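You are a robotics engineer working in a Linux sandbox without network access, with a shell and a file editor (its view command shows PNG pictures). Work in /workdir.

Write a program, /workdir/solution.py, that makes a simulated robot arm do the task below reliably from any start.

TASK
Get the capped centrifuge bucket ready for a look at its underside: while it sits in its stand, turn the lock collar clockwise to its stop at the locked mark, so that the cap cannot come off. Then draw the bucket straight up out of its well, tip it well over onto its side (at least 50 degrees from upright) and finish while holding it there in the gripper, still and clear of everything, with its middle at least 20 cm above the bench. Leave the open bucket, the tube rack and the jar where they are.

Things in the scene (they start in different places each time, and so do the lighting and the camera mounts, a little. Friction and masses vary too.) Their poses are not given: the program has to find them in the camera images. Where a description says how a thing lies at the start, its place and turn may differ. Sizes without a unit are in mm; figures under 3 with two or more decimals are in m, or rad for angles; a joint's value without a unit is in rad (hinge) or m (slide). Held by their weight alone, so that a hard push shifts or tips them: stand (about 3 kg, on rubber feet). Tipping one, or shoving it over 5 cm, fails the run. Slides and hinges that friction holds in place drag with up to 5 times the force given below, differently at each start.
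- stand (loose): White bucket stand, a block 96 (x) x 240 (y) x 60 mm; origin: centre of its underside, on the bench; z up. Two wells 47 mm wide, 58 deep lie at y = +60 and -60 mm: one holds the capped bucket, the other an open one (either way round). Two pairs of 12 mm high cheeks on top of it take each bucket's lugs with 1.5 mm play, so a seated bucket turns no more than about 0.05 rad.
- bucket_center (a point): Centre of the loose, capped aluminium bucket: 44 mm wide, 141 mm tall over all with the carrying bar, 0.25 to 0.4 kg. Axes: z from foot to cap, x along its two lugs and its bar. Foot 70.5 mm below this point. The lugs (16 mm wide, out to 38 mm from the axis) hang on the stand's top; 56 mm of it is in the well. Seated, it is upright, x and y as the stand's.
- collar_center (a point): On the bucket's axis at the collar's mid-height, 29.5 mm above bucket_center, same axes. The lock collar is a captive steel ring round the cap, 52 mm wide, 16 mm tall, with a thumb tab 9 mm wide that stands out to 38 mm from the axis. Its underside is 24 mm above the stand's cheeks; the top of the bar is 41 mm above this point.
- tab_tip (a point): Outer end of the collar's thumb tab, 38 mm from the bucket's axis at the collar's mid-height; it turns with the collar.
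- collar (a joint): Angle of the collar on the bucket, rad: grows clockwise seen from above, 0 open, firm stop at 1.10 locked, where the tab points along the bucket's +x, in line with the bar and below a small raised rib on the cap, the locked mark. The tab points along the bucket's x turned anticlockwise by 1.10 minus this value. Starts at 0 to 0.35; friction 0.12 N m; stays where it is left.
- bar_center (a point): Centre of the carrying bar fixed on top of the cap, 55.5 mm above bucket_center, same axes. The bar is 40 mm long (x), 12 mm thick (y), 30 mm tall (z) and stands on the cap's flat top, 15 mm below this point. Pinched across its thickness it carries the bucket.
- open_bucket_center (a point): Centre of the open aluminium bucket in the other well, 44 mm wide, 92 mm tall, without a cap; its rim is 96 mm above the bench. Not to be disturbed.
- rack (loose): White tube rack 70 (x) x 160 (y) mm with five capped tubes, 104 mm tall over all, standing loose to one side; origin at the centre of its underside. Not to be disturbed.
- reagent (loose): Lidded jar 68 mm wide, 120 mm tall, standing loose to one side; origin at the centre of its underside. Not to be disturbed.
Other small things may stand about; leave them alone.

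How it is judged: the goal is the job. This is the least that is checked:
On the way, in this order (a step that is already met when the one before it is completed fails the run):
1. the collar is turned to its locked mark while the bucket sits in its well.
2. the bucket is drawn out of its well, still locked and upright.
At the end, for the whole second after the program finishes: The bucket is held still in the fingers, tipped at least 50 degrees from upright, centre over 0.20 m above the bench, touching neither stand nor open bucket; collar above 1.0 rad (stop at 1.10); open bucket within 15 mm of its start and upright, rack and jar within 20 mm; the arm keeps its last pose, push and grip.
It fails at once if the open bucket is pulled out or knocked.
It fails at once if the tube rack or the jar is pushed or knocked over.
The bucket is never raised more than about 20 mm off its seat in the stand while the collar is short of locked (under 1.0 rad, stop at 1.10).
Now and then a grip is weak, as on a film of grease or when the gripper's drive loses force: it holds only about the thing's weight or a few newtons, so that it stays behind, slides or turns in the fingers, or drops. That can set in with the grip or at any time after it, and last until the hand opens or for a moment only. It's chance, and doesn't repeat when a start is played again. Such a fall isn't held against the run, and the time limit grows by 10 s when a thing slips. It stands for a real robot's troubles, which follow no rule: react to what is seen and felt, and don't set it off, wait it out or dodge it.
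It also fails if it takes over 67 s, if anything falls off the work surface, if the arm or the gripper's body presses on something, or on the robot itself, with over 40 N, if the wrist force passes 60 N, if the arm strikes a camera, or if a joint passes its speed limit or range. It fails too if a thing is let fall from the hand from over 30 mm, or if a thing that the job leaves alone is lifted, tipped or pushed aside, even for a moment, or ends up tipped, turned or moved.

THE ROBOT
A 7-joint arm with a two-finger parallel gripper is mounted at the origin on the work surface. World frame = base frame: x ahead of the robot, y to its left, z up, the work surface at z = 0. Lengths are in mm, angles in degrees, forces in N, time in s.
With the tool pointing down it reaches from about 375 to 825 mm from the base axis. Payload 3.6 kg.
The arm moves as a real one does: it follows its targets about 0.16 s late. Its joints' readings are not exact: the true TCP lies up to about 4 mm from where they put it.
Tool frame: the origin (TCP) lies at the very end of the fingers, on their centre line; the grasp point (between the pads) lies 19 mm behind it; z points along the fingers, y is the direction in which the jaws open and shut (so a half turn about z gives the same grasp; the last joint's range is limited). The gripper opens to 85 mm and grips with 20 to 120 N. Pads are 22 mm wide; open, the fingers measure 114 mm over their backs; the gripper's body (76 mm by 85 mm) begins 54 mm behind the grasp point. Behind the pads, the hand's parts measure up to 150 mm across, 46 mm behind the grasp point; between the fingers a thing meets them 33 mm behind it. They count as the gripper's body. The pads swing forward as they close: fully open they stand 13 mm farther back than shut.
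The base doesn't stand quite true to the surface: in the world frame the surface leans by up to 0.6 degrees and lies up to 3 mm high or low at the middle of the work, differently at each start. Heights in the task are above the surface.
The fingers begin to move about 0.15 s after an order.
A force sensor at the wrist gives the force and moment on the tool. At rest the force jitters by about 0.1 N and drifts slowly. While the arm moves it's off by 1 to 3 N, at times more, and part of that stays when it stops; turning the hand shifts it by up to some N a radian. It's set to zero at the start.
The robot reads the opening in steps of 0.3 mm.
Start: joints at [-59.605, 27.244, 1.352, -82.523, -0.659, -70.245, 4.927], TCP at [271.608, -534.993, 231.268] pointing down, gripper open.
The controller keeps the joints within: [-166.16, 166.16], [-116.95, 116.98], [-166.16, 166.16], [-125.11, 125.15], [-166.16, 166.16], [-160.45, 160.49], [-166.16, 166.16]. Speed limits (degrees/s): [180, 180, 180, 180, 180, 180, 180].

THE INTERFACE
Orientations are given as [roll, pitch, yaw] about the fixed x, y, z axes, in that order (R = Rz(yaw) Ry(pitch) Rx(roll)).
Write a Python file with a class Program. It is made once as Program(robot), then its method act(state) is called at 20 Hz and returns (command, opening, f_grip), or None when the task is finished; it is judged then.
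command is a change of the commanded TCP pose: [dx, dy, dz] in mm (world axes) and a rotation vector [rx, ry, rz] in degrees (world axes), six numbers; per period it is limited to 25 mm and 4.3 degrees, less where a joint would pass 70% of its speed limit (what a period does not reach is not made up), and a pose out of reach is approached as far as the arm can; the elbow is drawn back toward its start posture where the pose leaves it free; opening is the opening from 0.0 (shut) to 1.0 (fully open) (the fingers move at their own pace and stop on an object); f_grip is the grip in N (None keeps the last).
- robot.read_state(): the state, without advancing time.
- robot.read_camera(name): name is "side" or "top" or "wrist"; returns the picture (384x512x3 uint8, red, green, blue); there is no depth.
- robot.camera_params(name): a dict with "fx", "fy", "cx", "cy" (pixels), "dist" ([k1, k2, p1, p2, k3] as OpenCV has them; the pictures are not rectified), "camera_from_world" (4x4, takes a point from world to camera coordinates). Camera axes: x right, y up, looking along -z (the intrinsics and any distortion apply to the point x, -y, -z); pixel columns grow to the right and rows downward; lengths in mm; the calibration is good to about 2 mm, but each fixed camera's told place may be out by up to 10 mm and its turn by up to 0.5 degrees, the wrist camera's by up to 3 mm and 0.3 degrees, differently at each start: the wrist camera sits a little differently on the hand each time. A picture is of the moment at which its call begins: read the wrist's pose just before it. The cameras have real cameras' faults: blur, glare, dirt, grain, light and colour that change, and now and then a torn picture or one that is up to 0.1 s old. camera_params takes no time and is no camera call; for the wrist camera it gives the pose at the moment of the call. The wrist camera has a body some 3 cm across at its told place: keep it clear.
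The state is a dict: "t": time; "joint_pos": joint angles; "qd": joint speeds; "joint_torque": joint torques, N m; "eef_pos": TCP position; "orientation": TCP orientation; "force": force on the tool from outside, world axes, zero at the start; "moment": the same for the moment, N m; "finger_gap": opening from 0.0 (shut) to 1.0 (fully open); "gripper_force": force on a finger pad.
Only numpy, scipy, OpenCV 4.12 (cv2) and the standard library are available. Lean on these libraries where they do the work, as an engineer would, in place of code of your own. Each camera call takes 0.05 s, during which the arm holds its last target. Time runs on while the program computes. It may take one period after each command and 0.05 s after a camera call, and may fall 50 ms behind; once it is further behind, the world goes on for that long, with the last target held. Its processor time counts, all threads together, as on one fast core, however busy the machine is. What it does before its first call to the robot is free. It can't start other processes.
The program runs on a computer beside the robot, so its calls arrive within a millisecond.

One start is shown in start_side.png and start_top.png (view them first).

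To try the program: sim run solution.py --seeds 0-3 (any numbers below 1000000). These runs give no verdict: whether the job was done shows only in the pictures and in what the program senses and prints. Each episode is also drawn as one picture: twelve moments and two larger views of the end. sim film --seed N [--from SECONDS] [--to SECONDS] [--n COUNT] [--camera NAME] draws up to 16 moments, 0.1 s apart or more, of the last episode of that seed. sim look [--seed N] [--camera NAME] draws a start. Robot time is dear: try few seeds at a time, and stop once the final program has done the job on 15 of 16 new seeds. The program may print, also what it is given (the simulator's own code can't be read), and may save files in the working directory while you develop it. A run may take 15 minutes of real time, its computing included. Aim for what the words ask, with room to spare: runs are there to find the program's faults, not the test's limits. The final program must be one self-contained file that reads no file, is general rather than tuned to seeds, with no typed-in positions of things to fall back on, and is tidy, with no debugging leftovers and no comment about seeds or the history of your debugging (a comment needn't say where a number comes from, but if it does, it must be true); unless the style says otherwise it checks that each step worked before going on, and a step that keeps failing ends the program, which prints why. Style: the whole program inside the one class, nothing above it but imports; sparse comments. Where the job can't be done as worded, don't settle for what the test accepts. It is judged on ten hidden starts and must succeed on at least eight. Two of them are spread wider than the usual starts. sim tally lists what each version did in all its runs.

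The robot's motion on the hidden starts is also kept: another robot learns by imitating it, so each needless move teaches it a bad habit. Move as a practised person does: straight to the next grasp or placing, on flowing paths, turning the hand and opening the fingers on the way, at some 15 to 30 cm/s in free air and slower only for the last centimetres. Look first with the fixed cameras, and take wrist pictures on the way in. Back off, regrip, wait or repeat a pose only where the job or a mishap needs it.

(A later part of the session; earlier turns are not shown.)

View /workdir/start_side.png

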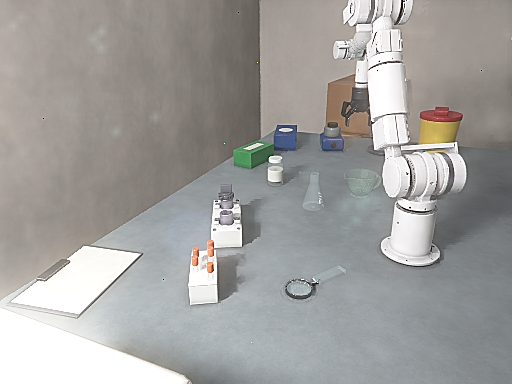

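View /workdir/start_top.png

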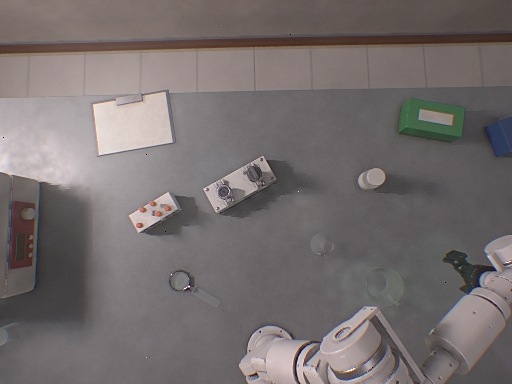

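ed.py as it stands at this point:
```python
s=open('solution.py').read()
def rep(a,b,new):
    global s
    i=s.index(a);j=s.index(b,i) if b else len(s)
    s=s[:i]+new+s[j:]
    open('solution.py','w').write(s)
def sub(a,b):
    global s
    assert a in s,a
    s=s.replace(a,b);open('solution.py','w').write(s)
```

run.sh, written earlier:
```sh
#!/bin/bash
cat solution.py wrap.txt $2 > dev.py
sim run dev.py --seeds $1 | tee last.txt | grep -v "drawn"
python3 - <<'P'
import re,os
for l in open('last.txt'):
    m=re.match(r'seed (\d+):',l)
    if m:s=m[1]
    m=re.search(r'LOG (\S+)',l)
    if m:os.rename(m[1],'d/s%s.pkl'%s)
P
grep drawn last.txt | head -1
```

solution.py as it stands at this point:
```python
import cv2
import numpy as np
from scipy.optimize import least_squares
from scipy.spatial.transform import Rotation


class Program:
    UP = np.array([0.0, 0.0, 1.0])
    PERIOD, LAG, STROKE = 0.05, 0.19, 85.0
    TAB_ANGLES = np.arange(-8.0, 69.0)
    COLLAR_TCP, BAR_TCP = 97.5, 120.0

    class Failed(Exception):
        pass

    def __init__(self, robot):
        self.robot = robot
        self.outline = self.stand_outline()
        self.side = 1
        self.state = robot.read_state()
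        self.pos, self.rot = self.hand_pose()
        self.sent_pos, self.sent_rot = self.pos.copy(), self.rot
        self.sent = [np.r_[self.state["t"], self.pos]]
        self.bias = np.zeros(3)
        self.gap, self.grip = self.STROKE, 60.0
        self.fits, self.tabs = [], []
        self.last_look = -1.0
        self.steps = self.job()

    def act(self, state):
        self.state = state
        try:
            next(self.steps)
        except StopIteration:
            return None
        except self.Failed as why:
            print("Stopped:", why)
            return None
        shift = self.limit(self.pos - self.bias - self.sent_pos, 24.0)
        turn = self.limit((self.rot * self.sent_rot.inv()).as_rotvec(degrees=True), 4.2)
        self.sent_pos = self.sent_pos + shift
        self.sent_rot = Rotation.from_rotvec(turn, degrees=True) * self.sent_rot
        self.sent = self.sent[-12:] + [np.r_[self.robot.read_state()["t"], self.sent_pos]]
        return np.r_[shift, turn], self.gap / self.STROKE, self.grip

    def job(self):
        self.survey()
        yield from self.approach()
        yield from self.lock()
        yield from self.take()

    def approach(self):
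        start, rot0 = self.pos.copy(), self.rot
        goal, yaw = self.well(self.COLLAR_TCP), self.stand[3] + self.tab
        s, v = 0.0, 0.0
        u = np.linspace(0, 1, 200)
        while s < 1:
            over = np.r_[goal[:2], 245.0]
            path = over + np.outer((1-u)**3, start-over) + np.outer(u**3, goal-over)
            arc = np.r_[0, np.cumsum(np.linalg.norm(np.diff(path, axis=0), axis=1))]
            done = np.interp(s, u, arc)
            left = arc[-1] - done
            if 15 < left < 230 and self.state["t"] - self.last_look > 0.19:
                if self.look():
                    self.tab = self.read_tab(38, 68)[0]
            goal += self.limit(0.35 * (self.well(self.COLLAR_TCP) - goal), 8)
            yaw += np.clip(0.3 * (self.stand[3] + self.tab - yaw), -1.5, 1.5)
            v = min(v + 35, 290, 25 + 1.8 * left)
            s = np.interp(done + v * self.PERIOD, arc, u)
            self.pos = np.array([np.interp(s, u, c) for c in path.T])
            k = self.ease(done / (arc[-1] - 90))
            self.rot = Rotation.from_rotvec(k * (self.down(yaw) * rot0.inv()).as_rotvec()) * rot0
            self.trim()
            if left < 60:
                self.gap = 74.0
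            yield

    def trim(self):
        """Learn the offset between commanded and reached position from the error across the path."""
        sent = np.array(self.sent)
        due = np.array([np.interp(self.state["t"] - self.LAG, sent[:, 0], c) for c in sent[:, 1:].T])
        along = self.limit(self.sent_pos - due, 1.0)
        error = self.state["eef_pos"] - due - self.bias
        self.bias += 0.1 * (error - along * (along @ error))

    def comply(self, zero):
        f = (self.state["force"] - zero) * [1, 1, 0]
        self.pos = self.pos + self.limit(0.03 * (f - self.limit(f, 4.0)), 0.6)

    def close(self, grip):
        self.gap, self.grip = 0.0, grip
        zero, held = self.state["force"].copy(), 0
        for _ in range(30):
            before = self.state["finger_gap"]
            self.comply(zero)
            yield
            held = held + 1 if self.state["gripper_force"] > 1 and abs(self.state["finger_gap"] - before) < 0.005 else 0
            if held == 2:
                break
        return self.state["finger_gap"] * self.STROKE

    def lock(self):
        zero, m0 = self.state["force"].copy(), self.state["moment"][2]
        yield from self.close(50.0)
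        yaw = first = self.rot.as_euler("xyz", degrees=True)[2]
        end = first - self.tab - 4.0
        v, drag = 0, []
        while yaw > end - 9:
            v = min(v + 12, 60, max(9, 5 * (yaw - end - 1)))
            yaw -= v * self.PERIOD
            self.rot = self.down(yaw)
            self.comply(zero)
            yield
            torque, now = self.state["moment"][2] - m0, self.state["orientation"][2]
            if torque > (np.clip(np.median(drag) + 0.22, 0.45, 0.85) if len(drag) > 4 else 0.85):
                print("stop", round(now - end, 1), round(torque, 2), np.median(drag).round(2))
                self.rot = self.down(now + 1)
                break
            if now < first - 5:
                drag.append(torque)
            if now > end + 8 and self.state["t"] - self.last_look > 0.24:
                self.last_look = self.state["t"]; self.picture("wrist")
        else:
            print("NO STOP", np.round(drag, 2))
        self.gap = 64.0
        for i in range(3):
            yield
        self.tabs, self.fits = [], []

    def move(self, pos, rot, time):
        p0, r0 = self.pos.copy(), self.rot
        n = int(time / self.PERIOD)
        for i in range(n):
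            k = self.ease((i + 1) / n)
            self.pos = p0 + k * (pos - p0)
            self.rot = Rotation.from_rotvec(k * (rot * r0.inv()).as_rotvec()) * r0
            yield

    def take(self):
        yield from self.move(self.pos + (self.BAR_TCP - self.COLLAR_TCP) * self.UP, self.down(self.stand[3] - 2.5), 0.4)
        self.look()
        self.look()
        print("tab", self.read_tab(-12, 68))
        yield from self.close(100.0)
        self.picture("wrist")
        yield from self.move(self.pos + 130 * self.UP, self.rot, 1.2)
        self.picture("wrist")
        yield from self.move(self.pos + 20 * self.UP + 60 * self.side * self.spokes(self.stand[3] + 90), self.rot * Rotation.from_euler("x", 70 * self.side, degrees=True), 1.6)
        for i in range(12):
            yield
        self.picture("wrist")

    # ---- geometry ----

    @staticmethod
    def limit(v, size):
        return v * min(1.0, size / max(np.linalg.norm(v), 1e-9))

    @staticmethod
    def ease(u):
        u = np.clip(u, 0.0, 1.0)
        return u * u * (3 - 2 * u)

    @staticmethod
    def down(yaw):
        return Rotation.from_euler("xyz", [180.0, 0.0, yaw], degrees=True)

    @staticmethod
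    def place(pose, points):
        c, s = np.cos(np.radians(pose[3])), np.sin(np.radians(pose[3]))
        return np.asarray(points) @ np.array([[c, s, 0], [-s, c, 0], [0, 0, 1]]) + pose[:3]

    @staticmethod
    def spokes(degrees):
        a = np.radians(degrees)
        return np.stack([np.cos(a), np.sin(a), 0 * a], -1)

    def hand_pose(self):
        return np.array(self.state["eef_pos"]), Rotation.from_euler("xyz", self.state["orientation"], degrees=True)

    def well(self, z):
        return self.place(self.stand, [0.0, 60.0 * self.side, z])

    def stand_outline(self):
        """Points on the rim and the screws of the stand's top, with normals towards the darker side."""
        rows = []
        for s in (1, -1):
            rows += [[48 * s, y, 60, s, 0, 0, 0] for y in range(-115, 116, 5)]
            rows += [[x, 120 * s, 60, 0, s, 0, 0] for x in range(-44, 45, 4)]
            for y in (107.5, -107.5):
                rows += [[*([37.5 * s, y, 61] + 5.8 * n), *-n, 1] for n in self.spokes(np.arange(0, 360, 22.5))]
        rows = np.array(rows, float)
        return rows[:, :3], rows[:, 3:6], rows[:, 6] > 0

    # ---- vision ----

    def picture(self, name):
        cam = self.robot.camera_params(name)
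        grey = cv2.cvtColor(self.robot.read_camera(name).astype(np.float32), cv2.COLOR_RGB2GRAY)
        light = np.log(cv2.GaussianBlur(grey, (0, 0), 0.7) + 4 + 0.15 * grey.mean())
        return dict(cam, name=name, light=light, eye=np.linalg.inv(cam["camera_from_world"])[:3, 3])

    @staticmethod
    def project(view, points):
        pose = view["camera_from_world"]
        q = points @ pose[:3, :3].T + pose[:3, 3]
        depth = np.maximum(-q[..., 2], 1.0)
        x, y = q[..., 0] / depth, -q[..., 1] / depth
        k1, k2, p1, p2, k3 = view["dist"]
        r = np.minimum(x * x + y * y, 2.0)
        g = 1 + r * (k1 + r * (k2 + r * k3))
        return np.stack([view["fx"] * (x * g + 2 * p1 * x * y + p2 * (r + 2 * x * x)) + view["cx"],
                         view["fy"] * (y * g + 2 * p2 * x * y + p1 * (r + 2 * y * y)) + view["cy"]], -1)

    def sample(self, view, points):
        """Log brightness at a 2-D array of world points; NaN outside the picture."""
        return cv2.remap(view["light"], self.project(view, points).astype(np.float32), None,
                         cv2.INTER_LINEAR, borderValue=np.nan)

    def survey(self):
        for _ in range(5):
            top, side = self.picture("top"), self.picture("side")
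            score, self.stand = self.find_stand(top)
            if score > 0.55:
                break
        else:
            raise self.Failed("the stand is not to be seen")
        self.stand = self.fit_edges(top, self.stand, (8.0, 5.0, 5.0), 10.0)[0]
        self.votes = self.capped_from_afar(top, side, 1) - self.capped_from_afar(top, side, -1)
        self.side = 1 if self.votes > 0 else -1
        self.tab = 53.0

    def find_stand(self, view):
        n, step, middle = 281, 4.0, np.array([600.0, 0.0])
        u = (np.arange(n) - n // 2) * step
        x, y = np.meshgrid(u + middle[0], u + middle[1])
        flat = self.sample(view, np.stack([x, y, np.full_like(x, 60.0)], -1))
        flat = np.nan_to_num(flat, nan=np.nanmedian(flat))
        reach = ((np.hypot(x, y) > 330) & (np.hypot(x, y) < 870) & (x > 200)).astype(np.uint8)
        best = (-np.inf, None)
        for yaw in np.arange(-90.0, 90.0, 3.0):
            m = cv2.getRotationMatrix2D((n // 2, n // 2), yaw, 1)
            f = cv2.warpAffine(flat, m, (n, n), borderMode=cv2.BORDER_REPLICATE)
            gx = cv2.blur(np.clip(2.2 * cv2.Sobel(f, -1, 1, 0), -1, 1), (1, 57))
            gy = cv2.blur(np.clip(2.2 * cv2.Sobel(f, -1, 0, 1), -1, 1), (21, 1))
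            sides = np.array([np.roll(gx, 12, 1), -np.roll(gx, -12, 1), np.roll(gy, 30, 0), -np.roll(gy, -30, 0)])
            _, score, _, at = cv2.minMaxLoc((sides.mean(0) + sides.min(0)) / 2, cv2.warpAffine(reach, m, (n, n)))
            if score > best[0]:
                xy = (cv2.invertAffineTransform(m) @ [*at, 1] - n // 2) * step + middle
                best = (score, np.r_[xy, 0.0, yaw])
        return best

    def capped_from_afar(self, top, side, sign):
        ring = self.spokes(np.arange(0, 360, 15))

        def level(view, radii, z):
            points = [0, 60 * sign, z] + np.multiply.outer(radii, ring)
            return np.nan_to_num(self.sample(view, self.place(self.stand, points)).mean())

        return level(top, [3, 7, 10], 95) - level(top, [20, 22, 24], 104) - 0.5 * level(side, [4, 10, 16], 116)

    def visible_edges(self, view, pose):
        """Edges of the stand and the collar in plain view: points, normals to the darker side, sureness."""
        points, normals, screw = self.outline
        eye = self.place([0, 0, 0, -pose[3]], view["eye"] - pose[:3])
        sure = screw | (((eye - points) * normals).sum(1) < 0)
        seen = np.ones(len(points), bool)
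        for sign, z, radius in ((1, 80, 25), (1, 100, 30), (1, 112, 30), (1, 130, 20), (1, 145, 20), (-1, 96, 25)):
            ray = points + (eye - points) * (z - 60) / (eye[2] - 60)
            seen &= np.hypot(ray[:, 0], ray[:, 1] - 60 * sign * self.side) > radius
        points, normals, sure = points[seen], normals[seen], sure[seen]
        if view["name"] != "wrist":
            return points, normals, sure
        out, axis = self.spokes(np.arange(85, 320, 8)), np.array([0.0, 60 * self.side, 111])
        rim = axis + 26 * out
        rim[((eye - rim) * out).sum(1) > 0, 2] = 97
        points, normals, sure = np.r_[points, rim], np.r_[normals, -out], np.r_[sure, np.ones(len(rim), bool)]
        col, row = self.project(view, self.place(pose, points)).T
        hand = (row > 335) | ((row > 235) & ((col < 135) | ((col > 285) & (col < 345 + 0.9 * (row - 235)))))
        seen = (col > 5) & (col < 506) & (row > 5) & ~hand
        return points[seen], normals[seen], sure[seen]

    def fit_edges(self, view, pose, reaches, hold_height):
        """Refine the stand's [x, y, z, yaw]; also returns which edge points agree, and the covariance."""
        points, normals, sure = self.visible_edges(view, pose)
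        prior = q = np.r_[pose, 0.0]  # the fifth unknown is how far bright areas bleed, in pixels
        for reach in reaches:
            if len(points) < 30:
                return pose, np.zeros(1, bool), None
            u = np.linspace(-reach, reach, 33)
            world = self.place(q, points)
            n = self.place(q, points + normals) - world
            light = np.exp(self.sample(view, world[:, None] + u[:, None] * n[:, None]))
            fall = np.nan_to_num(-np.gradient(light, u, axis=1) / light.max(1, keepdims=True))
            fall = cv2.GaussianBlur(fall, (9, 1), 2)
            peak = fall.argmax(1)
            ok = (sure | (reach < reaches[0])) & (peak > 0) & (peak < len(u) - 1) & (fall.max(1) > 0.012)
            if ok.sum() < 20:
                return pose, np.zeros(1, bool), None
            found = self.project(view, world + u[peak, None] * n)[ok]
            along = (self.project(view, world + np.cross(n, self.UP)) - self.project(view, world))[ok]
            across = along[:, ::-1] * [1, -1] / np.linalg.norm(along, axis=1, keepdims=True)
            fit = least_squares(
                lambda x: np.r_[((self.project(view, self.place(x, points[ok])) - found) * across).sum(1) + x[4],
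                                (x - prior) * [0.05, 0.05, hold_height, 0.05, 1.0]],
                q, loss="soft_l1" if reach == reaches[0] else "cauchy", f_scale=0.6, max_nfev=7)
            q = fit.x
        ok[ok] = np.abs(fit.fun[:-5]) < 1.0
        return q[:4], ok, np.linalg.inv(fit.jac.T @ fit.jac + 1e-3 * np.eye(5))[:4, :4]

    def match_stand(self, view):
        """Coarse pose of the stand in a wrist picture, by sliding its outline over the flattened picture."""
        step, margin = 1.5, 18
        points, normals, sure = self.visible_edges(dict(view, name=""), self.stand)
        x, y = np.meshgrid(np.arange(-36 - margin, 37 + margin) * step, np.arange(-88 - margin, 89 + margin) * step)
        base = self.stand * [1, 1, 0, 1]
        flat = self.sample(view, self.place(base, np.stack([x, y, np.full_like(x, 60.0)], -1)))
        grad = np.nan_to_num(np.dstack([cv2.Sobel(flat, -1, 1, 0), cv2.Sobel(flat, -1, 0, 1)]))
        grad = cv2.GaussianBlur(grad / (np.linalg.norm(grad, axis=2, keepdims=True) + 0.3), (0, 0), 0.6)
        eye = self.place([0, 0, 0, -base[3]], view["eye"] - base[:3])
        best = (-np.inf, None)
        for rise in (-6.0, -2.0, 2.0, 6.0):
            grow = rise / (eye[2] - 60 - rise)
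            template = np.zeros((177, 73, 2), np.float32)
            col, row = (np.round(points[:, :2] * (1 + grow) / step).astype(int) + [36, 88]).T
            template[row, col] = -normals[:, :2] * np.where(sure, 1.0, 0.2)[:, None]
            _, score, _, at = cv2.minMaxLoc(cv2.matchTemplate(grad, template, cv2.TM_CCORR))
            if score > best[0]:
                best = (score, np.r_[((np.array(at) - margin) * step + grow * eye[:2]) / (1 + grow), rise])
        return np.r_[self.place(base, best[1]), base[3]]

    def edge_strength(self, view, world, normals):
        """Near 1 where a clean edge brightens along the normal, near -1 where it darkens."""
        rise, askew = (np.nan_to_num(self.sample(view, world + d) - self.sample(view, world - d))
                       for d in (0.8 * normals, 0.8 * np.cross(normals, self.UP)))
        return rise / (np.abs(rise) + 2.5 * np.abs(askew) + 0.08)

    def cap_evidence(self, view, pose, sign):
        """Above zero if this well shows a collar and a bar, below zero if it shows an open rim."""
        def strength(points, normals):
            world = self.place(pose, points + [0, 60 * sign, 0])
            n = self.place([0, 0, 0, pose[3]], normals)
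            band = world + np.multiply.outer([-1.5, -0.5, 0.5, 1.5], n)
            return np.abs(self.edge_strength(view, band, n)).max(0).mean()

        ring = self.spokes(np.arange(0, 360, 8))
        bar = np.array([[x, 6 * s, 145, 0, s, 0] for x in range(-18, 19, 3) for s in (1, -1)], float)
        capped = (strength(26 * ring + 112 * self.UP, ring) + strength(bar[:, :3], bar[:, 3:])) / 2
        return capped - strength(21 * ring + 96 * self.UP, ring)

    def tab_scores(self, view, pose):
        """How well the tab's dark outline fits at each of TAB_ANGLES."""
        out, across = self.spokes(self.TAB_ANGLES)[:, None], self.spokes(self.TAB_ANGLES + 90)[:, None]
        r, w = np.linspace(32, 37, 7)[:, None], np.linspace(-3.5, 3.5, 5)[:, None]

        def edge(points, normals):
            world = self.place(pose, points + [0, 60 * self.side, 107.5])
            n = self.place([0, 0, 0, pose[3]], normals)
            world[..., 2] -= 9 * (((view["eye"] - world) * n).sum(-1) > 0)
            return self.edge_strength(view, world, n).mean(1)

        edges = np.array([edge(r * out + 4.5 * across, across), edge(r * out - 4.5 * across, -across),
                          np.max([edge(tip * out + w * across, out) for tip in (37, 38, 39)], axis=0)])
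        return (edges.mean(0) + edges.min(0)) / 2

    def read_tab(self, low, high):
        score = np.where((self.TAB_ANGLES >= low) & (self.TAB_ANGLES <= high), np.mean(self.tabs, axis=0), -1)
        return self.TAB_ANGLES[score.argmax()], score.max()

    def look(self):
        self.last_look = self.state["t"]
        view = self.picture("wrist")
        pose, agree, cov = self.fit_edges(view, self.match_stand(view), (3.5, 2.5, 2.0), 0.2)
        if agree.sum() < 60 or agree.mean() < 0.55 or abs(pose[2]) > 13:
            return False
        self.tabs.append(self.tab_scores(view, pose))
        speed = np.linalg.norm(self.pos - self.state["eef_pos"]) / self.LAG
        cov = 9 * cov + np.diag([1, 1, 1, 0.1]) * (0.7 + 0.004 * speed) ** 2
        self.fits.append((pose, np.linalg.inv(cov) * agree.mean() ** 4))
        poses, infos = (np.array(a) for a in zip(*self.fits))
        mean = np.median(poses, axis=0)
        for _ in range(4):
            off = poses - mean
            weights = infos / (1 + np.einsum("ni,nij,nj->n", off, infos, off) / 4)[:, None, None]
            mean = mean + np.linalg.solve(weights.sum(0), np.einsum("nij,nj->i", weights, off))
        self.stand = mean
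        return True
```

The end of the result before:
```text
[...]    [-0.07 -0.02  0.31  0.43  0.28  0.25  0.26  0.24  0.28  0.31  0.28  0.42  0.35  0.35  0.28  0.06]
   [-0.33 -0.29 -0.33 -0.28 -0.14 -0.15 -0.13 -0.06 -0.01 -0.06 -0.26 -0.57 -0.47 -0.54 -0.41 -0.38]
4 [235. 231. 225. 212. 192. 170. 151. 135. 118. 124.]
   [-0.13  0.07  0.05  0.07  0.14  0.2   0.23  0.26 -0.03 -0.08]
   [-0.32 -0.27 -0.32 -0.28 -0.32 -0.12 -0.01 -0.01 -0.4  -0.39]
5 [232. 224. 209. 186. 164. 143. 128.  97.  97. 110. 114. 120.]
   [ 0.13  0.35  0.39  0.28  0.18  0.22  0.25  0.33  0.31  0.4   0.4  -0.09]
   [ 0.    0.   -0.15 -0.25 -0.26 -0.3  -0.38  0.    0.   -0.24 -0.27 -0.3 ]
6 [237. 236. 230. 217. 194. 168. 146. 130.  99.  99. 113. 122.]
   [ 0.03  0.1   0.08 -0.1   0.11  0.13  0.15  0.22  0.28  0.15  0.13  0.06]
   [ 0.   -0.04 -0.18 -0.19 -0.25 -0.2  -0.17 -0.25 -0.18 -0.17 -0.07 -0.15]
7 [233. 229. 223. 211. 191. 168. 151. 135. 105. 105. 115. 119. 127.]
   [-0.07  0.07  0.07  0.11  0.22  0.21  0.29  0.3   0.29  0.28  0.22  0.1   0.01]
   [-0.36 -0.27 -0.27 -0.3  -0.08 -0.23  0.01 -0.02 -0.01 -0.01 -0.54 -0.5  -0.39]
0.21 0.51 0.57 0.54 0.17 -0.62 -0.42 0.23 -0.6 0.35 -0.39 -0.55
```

```bash
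cd /workdir; python3 - <<'E'
from ed import *
sub("(0.8 * normals, 0.8 * np.cross","(0.65 * normals, 0.65 * np.cross");sub("2.5 * np.abs(askew) + 0.08","2 * np.abs(askew) + 0.06")
sub("97.5, 120.0","93.0, 119.0")
rep("    def job(self)","    def trim(",'''    # ---- the job; each yield is one control period ----

    def job(self):
        self.survey()
        yield from self.approach()
        yield from self.lock()
        for _ in range(4):
            if (yield from self.draw_and_tip()):
                return
            print("The bucket slipped from the fingers.")
            yield from self.wait(1.0)
            return
        raise self.Failed("the bucket keeps slipping from the fingers")

    def approach(self):
        """One curve from the start down over the collar, steered by wrist pictures on the way."""
        start, rot = self.pos.copy(), self.rot
        goal, yaw = self.well(self.COLLAR_TCP), self.stand[3] + self.tab
        u, s, speed = np.linspace(0, 1, 200), 0.0, 0.0
        while s < 1:
            over = np.r_[goal[:2], 245.0]
            path = over + np.outer((1 - u) ** 3, start - over) + np.outer(u ** 3, goal - over)
            arc = np.r_[0, np.cumsum(np.linalg.norm(np.diff(path, axis=0), axis=1))]
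            done = np.interp(s, u, arc)
            left = arc[-1] - done
            if 20 < left < 215 and self.state["t"] - self.last_look > 0.14:
                self.look(choose_well=self.pos[2] > 165)
                angle, score = self.read_tab(39, 67)
                self.tab = angle if score > 0.15 else 45.0
            error = self.well(self.COLLAR_TCP) - goal
            goal += self.limit(0.3 * error, 8)
            yaw += np.clip(0.3 * (self.stand[3] + self.tab - yaw), -1.5, 1.5)
            speed = min(speed + 35, 290, 28 + 1.8 * left)
            if left > 60 and (len(self.fits) < 2 or np.linalg.norm(error) > 8):
                speed = min(speed, max(0.0, 4 * (left - 90)))
            if self.state["t"] > 15:
                raise self.Failed("the wrist camera does not make out the stand")
            s = np.interp(done + speed * self.PERIOD, arc, u)
            self.pos = np.array([np.interp(s, u, c) for c in path.T])
            self.rot = self.blend(rot, self.down(yaw), self.ease(done / (arc[-1] - 70)))
            self.trim()
            if left < 50:
                self.gap = 74.0
            yield
            self.guard()

    def lock(self):
        """Turn the collar to its stop; ends with the open fingers beside the bar."""
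        for _ in range(5):
            width = yield from self.close(50.0)
            felt = 46 < width < 55 and (yield from self.turn_collar())
            self.gap = 66.0
            yield from self.wait(0.1 if felt else 0.4)
            self.fits, self.tabs = [(self.stand, np.diag([1.0, 1.0, 3.0, 3.0]))], []
            yield from self.move(self.well(self.BAR_TCP), self.down(self.stand[3] - 2.5), 0.45)
            self.look()
            for _ in range(0 if felt and self.read_tab(-8, 68)[0] < 5 else 3):
                yield
                self.look()
            at_mark, (angle, elsewhere) = self.read_tab(-8, 4)[1], self.read_tab(9, 68)
            seen_open = elsewhere > max(at_mark + 0.15, 0.35)
            if felt and not seen_open:
                return
            print("The collar is not at its stop; gripping it again.")
            if width < 46:
                self.stand[2] -= 4.0
            self.tab = angle if elsewhere > at_mark else 5.0
            self.gap = 74.0
            yield from self.move(self.pos, self.down(self.stand[3] + np.clip(self.tab, 20, 55)), 0.6)
            yield from self.move(self.well(self.COLLAR_TCP), self.rot, 0.6)
        raise self.Failed("the collar does not reach its stop, so the bucket stays in its well")

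    def turn_collar(self):
        """Turn clockwise until the torque rises above anything the collar's friction explains."""
        zero, idle = self.free_force, self.free_moment[2]
        yaw = first = self.rot.as_euler("xyz", degrees=True)[2]
        expected = first - self.tab - 3.0
        last = min(expected - 10, self.stand[3] - 30)
        speed, drag = 0.0, [0.0]
        while yaw > last:
            speed = min(speed + 15, 65, max(11, 6 * (yaw - expected)))
            yaw -= speed * self.PERIOD
            self.rot = self.down(yaw)
            self.comply()
            yield
            torque, now = self.state["moment"][2] - idle, self.state["orientation"][2]
            if torque > np.clip(np.median(drag) + 0.2, 0.68, 0.9):
                self.rot = self.down(now + 1.0)
                return now < expected + 15 or self.tab < 39
            if now < first - 5:
                drag.append(torque)
        return False

    def draw_and_tip(self):
        """Pinch the bar, draw the bucket straight up and roll it over; False if it leaves the fingers."""
        if not 6 < (yield from self.close(110.0)) < 16:
            return False
        start, rot = self.pos.copy(), self.rot
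        lengthwise = self.spokes(self.stand[3] + 90)
        way = 1 if lengthwise @ start > 0 else -1
        # Rolled about the bar's length, the bucket rests on the lower pad instead of twisting between the two.
        tipped = Rotation.from_rotvec(72 * way * self.spokes(self.stand[3]), degrees=True) * rot
        for t in np.arange(self.PERIOD, 3.1, self.PERIOD):
            k = self.ease((t - 0.85) / 1.6)
            self.pos = start + 155 * self.ease(t / 1.45) * self.UP + 70 * k * way * lengthwise
            self.rot = self.blend(rot, tipped, k)
            yield
            self.guard()
            if self.state["finger_gap"] * self.STROKE < 4:
                return False
        return True

    # ---- motion ----

    def wait(self, time):
        for _ in range(round(time / self.PERIOD)):
            yield

    def move(self, pos, rot, time):
        start, turn, n = self.pos, self.rot, round(time / self.PERIOD)
        for i in range(1, n + 1):
            k = self.ease(i / n)
            self.pos, self.rot = start + k * (pos - start), self.blend(turn, rot, k)
            yield
            self.guard()

    def guard(self):
        if np.linalg.norm(self.state["force"]) > 35:
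            raise self.Failed("the hand ran into something")

''')
rep("    def comply(","    # ---- geometry",'''    def comply(self):
        """Give way sideways, so that the hand centres on the bucket instead of dragging the stand."""
        force = (self.state["force"] - self.free_force) * [1, 1, 0]
        self.pos = self.pos + self.limit(0.03 * (force - self.limit(force, 5.0)), 0.6)

    def close(self, grip):
        """Shut the fingers; returns the width in mm at which they stop."""
        self.gap, self.grip = 0.0, grip
        held = 0
        for i in range(30):
            if i < 3:
                self.free_force, self.free_moment = self.state["force"], self.state["moment"]
            before = self.state["finger_gap"]
            self.comply()
            yield
            still = i > 3 and abs(self.state["finger_gap"] - before) < 0.005
            held = held + 1 if still else 0
            if held == 2:
                break
        return self.state["finger_gap"] * self.STROKE

''')
sub("        zero, idle = self.free_force, self.free_moment[2]\n","");sub("- idle,","- self.free_moment[2],")
sub("    @staticmethod\n    def down(",'''    @staticmethod
    def blend(a, b, k):
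        return Rotation.from_rotvec(k * (b * a.inv()).as_rotvec()) * a

    @staticmethod
    def down(''')
rep("    def read_tab(","        self.tabs.append(self.tab_s",'''    def read_tab(self, low, high):
        """Best tab angle between two limits, in degrees anticlockwise from the locked mark, and its score."""
        if not self.tabs:
            return float(high), 0.0
        score = np.where((self.TAB_ANGLES >= low) & (self.TAB_ANGLES <= high), np.mean(self.tabs, axis=0), -1)
        return self.TAB_ANGLES[score.argmax()], score.max()

    def look(self, choose_well=False):
        """Take a wrist picture and fold it into the estimates; torn or late pictures are outvoted."""
        self.last_look = self.state["t"]
        view = self.picture("wrist")
        pose, agree, cov = self.fit_edges(view, self.match_stand(view), (3.5, 2.5, 2.0), 0.2)
        if agree.sum() < 60 or agree.mean() < 0.45 or abs(pose[2]) > 13:
            return
        if choose_well:
            self.votes += self.cap_evidence(view, pose, 1) - self.cap_evidence(view, pose, -1)
            if self.votes * self.side < 0:
                self.side, self.tabs = -self.side, []
        if self.project(view, self.well(104.0)).min() > 50:
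''')
sub("        self.tabs.append(self.tab_s","            self.tabs.append(self.tab_s")
sub("        self.stand = mean\n        return True\n","        self.stand = mean\n")
sub("self.tab = angle if score > 0.15 else 45.0","self.tab = angle if score > 0.15 else self.tab")
sub("self.tab = 53.0","self.tab = 46.0")
E
cat > x_dbg.txt <<'E'
_rt=_Base.read_tab
def _read(s,a,b):
    o=_rt(s,a,b)
    if (a,b) in((-8,4),(9,68)):print('tab',o[0],round(float(o[1]),2),len(s.tabs),end='; ')
    return o
Program.read_tab=_read
def _turn(s):
    y=s.state['orientation'][2];z=s.stand.copy()
    o=yield from _Base.turn_collar(s)
    print('turn',o,'tab0',s.tab,'turned',round(y-s.state['orientation'][2],1),'stand',z.round(1).tolist(),len(s.fits),end='; ')
    return o
Program.turn_collar=_turn
np.set_printoptions(suppress=True)
E
./run.sh 1,7,8,9,10,11,12,13 x_dbg.txt
```

```text
seed 1: ran (12.46 s, 0.06 s of it while the program computed)
  peaks (forces smoothed over 0.04 s; joint_speed as a share of its limit): {'wrist_N': 7.92, 'joint_speed': 0.31}
  printed:
    turn True tab0 62.0 turned 60.7 stand [613.4, 123.8, 2.3, 25.1] 11; tab -2.0 0.16 4; tab 10.0 0.3 4; LOG d/r_122804.pkl side 1 2.94 [613.6 124.8   2.1  25.2] gap 9.8 F [-0.1  7.9 -6.1] M [1.25 0.66 0.13] q [ 56.  47. -26. -92. -55. -74.  43.]
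seed 7: ran (12.45 s)
  peaks (forces smoothed over 0.04 s; joint_speed as a share of its limit): {'wrist_N': 8.25, 'joint_speed': 0.5}
  printed:
    turn True tab0 61.0 turned 63.2 stand [564.1, 200.9, 6.9, -16.0] 11; tab -2.0 0.46 1; tab 22.0 0.16 1; LOG d/r_81786.pkl side 1 2.18 [564.3 201.    6.8 -16. ] gap 9.8 F [-1.9 -0.7 -2.6] M [-1.32  0.38  0.09] q [ -10.   28.   19. -102.   81.  -56.  -31.]
seed 8: ran (11.7 s)
  peaks (forces smoothed over 0.04 s; joint_speed as a share of its limit): {'wrist_N': 4.41, 'joint_speed': 0.98}
  printed:
    turn True tab0 61.0 turned 63.4 stand [465.5, 98.9, 1.4, 16.0] 10; tab -5.0 0.33 1; tab 10.0 0.12 1; LOG d/r_426588.pkl side -1 -1.96 [465.7  99.3   1.4  16. ] gap 10.1 F [ 4.6  5.1 -0.4] M [ 1.37  0.36 -0.07] q [  48.   33.  -19. -115.  -61.  -76.   57.]
seed 9: ran (11.4 s, 0.05 s of it while the program computed)
  peaks (forces smoothed over 0.04 s; joint_speed as a share of its limit): {'wrist_N': 7.56, 'joint_speed': 0.83}
  printed:
    turn True tab0 48.0 turned 50.7 stand [623.6, -63.5, 1.4, 15.4] 10; tab -5.0 0.32 1; tab 23.0 0.2 1; LOG d/r_83081.pkl side -1 -2.52 [623.5 -63.6   1.3  15.4] gap 9.8 F [-0.6  2.  -6.2] M [ 1.53  0.39 -0.05] q [ 32.  47. -35. -99. -66. -53.  45.]
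seed 10: ran (11.4 s, 0.05 s of it while the program computed)
  peaks (forces smoothed over 0.04 s; joint_speed as a share of its limit): {'wrist_N': 9.41, 'joint_speed': 0.36}
  printed:
    turn True tab0 45.0 turned 48.6 stand [559.7, -128.8, 2.0, -20.6] 10; tab -2.0 0.4 1; tab 9.0 0.1 1; LOG d/r_300675.pkl side 1 2.73 [ 560.  -128.6    2.   -20.7] gap 9.8 F [ 0.6  0.8 -3.5] M [-1.24  0.45  0.  ] q [-41.  34.  19. -93.  64. -78. -30.]
seed 11: ran (11.57 s, 0.07 s of it while the program computed)
  peaks (forces smoothed over 0.04 s; joint_speed as a share of its limit): {'wrist_N': 9.77, 'joint_speed': 0.49}
  printed:
    turn True tab0 61.0 turned 62.4 stand [456.9, 68.1, -3.5, -27.5] 11; tab -5.0 0.35 1; tab 11.0 0.2 1; LOG d/r_88904.pkl side -1 -2.1 [457.   68.2  -3.4 -27.5] gap 9.8 F [-0.2 -2.2 -6.7] M [-1.22  0.7  -0.03] q [ -21.   21.  -11. -119.   78.  -81.  -47.]
seed 12: ran (12.3 s)
  peaks (forces smoothed over 0.04 s; joint_speed as a share of its limit): {'wrist_N': 9.58, 'joint_speed': 0.54}
  printed:
    turn True tab0 45.0 turned 47.6 stand [572.3, 204.0, 5.1, -19.0] 10; tab -2.0 0.29 1; tab 11.0 0.2 1; LOG d/r_114804.pkl side 1 2.5 [572.4 203.8   5.  -19. ] gap 9.8 F [ 0.8  0.1 -4.7] M [-1.47  0.53  0.01] q [ -11.   29.   21. -102.   83.  -52.  -32.]
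seed 13: ran (12.55 s, 0.05 s of it while the program computed)
  peaks (forces smoothed over 0.04 s; joint_speed as a share of its limit): {'wrist_N': 9.3, 'joint_speed': 0.42}
  printed:
    turn True tab0 48.0 turned 51.0 stand [610.4, 141.7, 3.5, -14.3] 10; tab -1.0 0.27 4; tab 22.0 0.18 4; LOG d/r_83954.pkl side 1 2.58 [610.1 141.6   3.4 -14.3] gap 9.8 F [-0.4 -2.6 -8.1] M [-1.49  0.27  0.22] q [-18.  33.  24. -95.  73. -59. -27.]
8 run
seed 1 drawn, picture: /workdir/pics/film_36_1.png
```

```bash
cd /workdir; cat > q.py <<'E'
import pickle,sys,numpy as np
np.set_printoptions(precision=0,suppress=True,linewidth=200)
for s in sys.argv[1].split(','):
    L=pickle.load(open('d/s%s.pkl'%s,'rb'))['log'];k=int(np.argmax([abs(l[0]['qd']).max() for l in L]));n=int(sys.argv[2])
    print(s)
    for l in L[max(k-n,0):k+n+1]:print('%.2f'%l[0]['t'],l[0]['joint_pos'],l[0]['qd'],l[0]['eef_pos']-l[1],l[0]['joint_torque'],l[5])
E
python3 q.py 8 16; python3 q.py 9,11,12,7 3
```

View /workdir/pics/film_36_8.png

```text
8
6.90 [  15.   24.   -6. -108.    3.  -48.   -6.] [-0. -0. -0. -0. -0.  0.  0.] [-0.  2. -2.] [ -3. -41.  -2.  16.  -2.  -1.   0.] draw_and_tip/close
6.95 [  15.   24.   -6. -108.    3.  -48.   -6.] [-0. -0. -0. -0. -0.  0.  0.] [-0.  2. -2.] [ -3. -41.  -1.  16.  -2.  -1.   0.] draw_and_tip/close
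7.00 [  15.   24.   -6. -108.    3.  -48.   -6.] [-0. -0. -0. -0. -0.  0.  0.] [-0.  1. -2.] [ -3. -41.   0.  15.  -2.  -1.   0.] draw_and_tip/close
7.05 [  15.   24.   -6. -108.    3.  -48.   -6.] [-1. -0.  1. -0. -0.  0.  0.] [-0.  1. -1.] [ -3. -41.   0.  15.  -2.  -1.   0.] draw_and_tip/close
7.10 [  15.   24.   -6. -108.    3.  -48.   -6.] [-3. -1.  1.  0.  2. -1.  0.] [ 0.  0. -1.] [ -2. -39.   1.  14.  -1.  -1.   0.] draw_and_tip/close
7.15 [  15.   24.   -6. -108.    3.  -48.   -6.] [-1. -0.  1. -0.  0. -0.  0.] [ 0.  0. -1.] [ -2. -41.   0.  14.  -1.  -1.   0.] draw_and_tip/close
7.20 [  15.   24.   -6. -108.    3.  -49.   -6.] [-1. -0.  1.  0.  0. -0.  1.] [ 0.  0. -2.] [ -3. -40.   0.  14.  -1.  -0.   0.] draw_and_tip
7.25 [  15.   24.   -6. -108.    3.  -49.   -6.] [-1. -0.  1.  0. -0. -0.  0.] [ 0.  0. -3.] [ -3. -40.   0.  14.  -1.  -0.   0.] draw_and_tip
7.30 [  15.   24.   -6. -108.    3.  -49.   -6.] [-1. -0.  1. -0. -0. -0.  0.] [ 0.  0. -6.] [ -2. -41.   0.  14.  -1.  -1.   0.] draw_and_tip
7.35 [  15.   24.   -6. -108.    3.  -49.   -6.] [-1. -1.  1. -0.  0. -0.  0.] [ 0.  0. -9.] [ -2. -44.   0.  15.  -2.  -1.   0.] draw_and_tip
7.40 [  15.   24.   -6. -108.    3.  -49.   -6.] [-0. -2.  0.  0. -0. -2.  1.] [  0.   0. -13.] [ -2. -45.  -0.  17.  -2.  -1.   0.] draw_and_tip
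7.45 [  15.   23.   -6. -108.    3.  -49.   -6.] [-0. -4.  0.  3. -1. -6.  1.] [ -0.   0. -16.] [ -3. -45.  -0.  17.  -2.  -1.   0.] draw_and_tip
7.50 [  15.   23.   -6. -108.    3.  -49.   -6.] [-0. -5.  0.  4. -1. -9.  1.] [ -0.   0. -19.] [ -2. -44.  -0.  17.  -2.  -1.   0.] draw_and_tip
7.55 [  15.   23.   -6. -108.    3.  -50.   -6.] [  0.  -6.   0.   5.  -1. -11.   1.] [ -0.   0. -22.] [ -2. -44.  -0.  17.  -2.  -1.   0.] draw_and_tip
7.60 [  15.   23.   -6. -107.    3.  -50.   -6.] [  0.  -7.  -0.   6.  -1. -13.   1.] [ -0.   0. -24.] [ -1. -44.  -0.  17.  -2.  -1.   0.] draw_and_tip
7.65 [  15.   22.   -6. -107.    3.  -51.   -5.] [  0.  -8.   0.   7.  -2. -15. 103.] [  0.  -0. -26.] [ -1. -43.  -0.  17.  -2.  -1.   0.] draw_and_tip
7.70 [  15.   22.   -6. -107.    2.  -52.   -5.] [ -0.  -9.   0.   8.  -2. -17. 138.] [  0.  -0. -28.] [ -0. -43.   0.  17.  -2.  -1.   0.] draw_and_tip
7.75 [  15.   21.   -6. -106.    2.  -53.   -5.] [  0. -10.  -0.   8.  -2. -17. -68.] [  0.  -0. -29.] [  0. -42.   0.  18.  -2.  -1.   0.] draw_and_tip
7.80 [  15.   21.   -6. -106.    2.  -54.   -5.] [  0. -10.   0.   9.  -2. -19. -19.] [  0.  -0. -30.] [  0. -42.   1.  18.  -2.  -1.   0.] draw_and_tip
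7.85 [  15.   20.   -6. -105.    2.  -55.   -5.] [  0. -10.   0.  10.  -2. -20.  18.] [  0.  -0. -31.] [  0. -41.   0.  18.  -2.  -1.   0.] draw_and_tip
7.90 [  15.   20.   -6. -105.    2.  -56.   -5.] [ -0. -11.   0.  10.  -2. -22.  -3.] [ -0.  -0. -32.] [ -0. -41.   0.  18.  -2.  -1.   0.] draw_and_tip
7.95 [  15.   19.   -6. -104.    2.  -57.   -5.] [ -0. -11.   0.  11.  -2. -22.   2.] [ -0.  -0. -33.] [ -0. -41.   0.  19.  -2.  -1.   0.] draw_and_tip
8.00 [  15.   19.   -6. -104.    2.  -58.   -5.] [ -0. -11.   1.  12.  -2. -22.   2.] [ -0.  -0. -33.] [ -1. -40.   0.  19.  -2.  -1.   0.] draw_and_tip
8.05 [  15.   18.   -6. -103.    2.  -59.   -5.] [ -0. -10.   1.  12.  -2. -23.   2.] [ -0.  -0. -32.] [ -1. -40.   1.  19.  -2.  -1.   0.] draw_and_tip
8.10 [  15.   18.   -6. -103.    2.  -60.   -5.] [  0. -10.   1.  13.  -2. -23.   2.] [ -1.   1. -32.] [ -2. -39.   1.  19.  -2.  -1.   0.] draw_and_tip
8.15 [  15.   17.   -6. -102.    2.  -61.   -5.] [  0. -10.   1.  12.  -3. -22.   3.] [ -1.   1. -31.] [  2. -39.   0.  19.  -2.  -1.   0.] draw_and_tip
8.20 [  15.   17.   -6. -101.    1.  -62.   -4.] [  1.  -9.   0.  11.  -7. -20.   7.] [ -1.   2. -30.] [  3. -39.   1.  19.  -2.  -1.   0.] draw_and_tip
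8.25 [  15.   16.   -6. -101.    1.  -63.   -4.] [  3.  -9.   0.  10. -13. -18.  12.] [ -2.   2. -29.] [  3. -38.  -1.  19.  -2.  -1.   0.] draw_and_tip
8.30 [  16.   16.   -6. -100.   -0.  -64.   -3.] [ 10.  -9.  -2.   8. -20. -16.  17.] [ -2.   2. -27.] [  5. -38.  -2.  19.  -2.  -1.   0.] draw_and_tip
8.35 [  16.   15.   -6. -100.   -1.  -65.   -2.] [ 14.  -8.   1.   6. -25. -15.  23.] [ -2.   3. -25.] [  5. -37.  -2.  19.  -2.  -1.   0.] draw_and_tip
8.40 [  17.   15.   -6. -100.   -3.  -65.   -1.] [ 19.  -7.  -2.   4. -32. -11.  28.] [ -3.   5. -23.] [  3. -37.  -4.  19.  -2.  -1.   0.] draw_and_tip
8.45 [  18.   15.   -6. -100.   -4.  -66.    1.] [ 21.  -6.  -4.   1. -38.  -8.  33.] [ -3.   6. -20.] [  3. -36.  -4.  19.  -2.  -1.   0.] draw_and_tip
8.50 [  19.   14.   -6. -100.   -6.  -66.    3.] [ 25.  -5.  -4.   0. -43. -10.  38.] [ -4.   7. -17.] [  4. -36.  -3.  16.  -2.  -1.   0.] draw_and_tip
9
7.20 [ -7.  38.   1. -81.  -1. -61. -19.] [  0.  -4.   0.   4.  -1.  -9. -40.] [ -0.  -0. -18.] [ -1. -61.   1.  20.  -2.  -1.   0.] draw_and_tip
7.25 [ -7.  38.   1. -81.  -1. -61. -19.] [ -0.  -5.   1.   5.  -1.  -9. -74.] [ -0.  -0. -21.] [ -1. -60.   0.  20.  -2.  -1.   0.] draw_and_tip
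7.30 [ -7.  37.   1. -81.  -1. -62. -19.] [  0.  -5.   1.   6.   0. -11.  -8.] [ -0.  -0. -23.] [ -2. -60.   1.  20.  -2.  -1.   0.] draw_and_tip
7.35 [ -7.  37.   1. -80.  -1. -62. -19.] [  0.  -6.   1.   7.   1. -12. 143.] [  0.   1. -25.] [ -3. -59.  -0.  20.  -2.  -1.   0.] draw_and_tip
7.40 [ -7.  37.   1. -80.  -1. -63. -19.] [  -0.   -7.    1.    7.   -1.  -15. -110.] [  0.   1. -26.] [ -3. -59.   0.  20.  -2.  -1.   0.] draw_and_tip
7.45 [ -8.  36.   2. -80.  -1. -64. -19.] [ -1.  -7.   1.   8.  -1. -15. -27.] [ -0.   1. -28.] [ -2. -59.   0.  20.  -2.  -1.   0.] draw_and_tip
7.50 [ -8.  36.   2. -79.  -1. -65. -19.] [ -1.  -7.   1.   9.  -1. -16.   6.] [ -0.   1. -29.] [ -2. -59.   0.  20.  -2.  -1.   0.] draw_and_tip
11
8.72 [   4.    5.  -11. -108.   29.  -61.    9.] [-36.  -0.  -7. -12.  80.   0. -82.] [ -8. -11.   1.] [ -3. -12.  -3.  10.   1.   1.  -0.] draw_and_tip
8.77 [   2.    5.  -12. -108.   33.  -61.    5.] [-36.   4.  -7. -12.  83.  -2. -86.] [ -8. -11.   2.] [-3. -6. -2. 10.  2. -1. -0.] draw_and_tip
8.82 [   0.    6.  -12. -109.   37.  -61.    1.] [-38.   8.  -6. -14.  84.  -7. -88.] [ -8. -11.   3.] [-3. -7. -2. 10.  2. -1. -0.] draw_and_tip
8.87 [  -2.    6.  -12. -110.   41.  -62.   -4.] [-39.  11.  -5. -15.  83. -14. -88.] [ -7. -11.   3.] [-3. -8. -3. 10.  2. -1. -0.] draw_and_tip
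8.92 [  -4.    7.  -13. -111.   46.  -63.   -8.] [-39.  14.  -4. -16.  81. -20. -88.] [ -7. -11.   2.] [-3. -9. -2.  9.  2. -1. -0.] draw_and_tip
8.97 [  -6.    8.  -13. -111.   50.  -64.  -13.] [-39.  17.  -3. -16.  78. -24. -85.] [ -7. -11.   2.] [-2. -9. -2.  9.  2. -1. -0.] draw_and_tip
9.02 [  -8.    8.  -13. -112.   53.  -65.  -17.] [-38.  20.  -1. -16.  74. -28. -82.] [ -7. -10.   2.] [ -2. -10.  -2.   9.   3.  -2.  -0.] draw_and_tip
12
9.65 [  7.  22.  11. -89.  36. -51.  18.] [-46.  -2.  24. -30.  89.  28. -87.] [ -6. -10.   1.] [ -3. -44.   3.  11.   2.   1.  -0.] draw_and_tip
9.70 [  5.  22.  12. -91.  41. -50.  14.] [-46.   0.  25. -29.  91.  23. -93.] [ -5. -10.   1.] [ -2. -42.   3.  11.   2.   1.  -0.] draw_and_tip
9.75 [  2.  22.  14. -92.  45. -49.   9.] [-47.  -0.  25. -28.  92.  16. -95.] [ -5. -12.   1.] [ -2. -25.   3.  12.   2.   1.  -0.] draw_and_tip
9.80 [  0.  22.  15. -94.  50. -48.   4.] [-45.   5.  24. -25.  92.  12. -96.] [ -4. -13.   3.] [ -2. -21.   4.  10.   2.   1.  -0.] draw_and_tip
9.85 [ -2.  22.  16. -95.  54. -48.  -0.] [-39.   9.  24. -25.  89.  14. -96.] [ -2. -13.   3.] [ -1. -23.   5.  11.   3.   1.  -0.] draw_and_tip
9.90 [ -4.  22.  17. -96.  59. -47.  -5.] [-36.  11.  22. -23.  85.  -0. -92.] [ -2. -13.   3.] [ -1. -23.   4.  11.   3.   0.  -0.] draw_and_tip
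9.95 [ -6.  23.  18. -97.  63. -47.  -9.] [-32.  13.  20. -20.  79.  -2. -88.] [ -1. -12.   3.] [ -2. -25.   4.  11.   3.  -1.  -0.] draw_and_tip
7
9.75 [  9.  21.   9. -88.  33. -55.  20.] [-42.  -4.  21. -29.  84.  28. -80.] [ -5. -13.   2.] [ -3. -44.   2.  11.   2.   1.  -0.] draw_and_tip
9.80 [  7.  21.  10. -89.  37. -54.  16.] [-42.  -1.  21. -29.  87.  23. -84.] [ -5. -12.   1.] [ -3. -44.   2.  11.   2.   1.  -0.] draw_and_tip
9.85 [  5.  21.  11. -91.  42. -53.  11.] [-42.   0.  20. -28.  88.  18. -86.] [ -5. -13.   1.] [ -3. -35.   2.  11.   2.   1.  -0.] draw_and_tip
9.90 [  3.  21.  12. -92.  46. -52.   7.] [-43.   1.  21. -26.  86.  13. -89.] [ -5. -14.   2.] [ -3. -21.   4.  11.   2.   1.  -0.] draw_and_tip
9.95 [  1.  21.  13. -94.  50. -52.   2.] [-42.   6.  22. -25.  87.   8. -89.] [ -3. -14.   4.] [ -2. -21.   3.  10.   2.   1.  -0.] draw_and_tip
10.00 [ -1.  22.  14. -95.  55. -51.  -2.] [-39.   9.  21. -24.  84.   6. -87.] [ -2. -15.   4.] [ -2. -23.   3.  11.   3.   1.  -0.] draw_and_tip
10.05 [ -3.  22.  15. -96.  59. -51.  -6.] [-37.  12.  19. -22.  80.  -0. -84.] [ -1. -16.   4.] [ -2. -23.   3.  10.   3.  -1.  -0.] draw_and_tip
```

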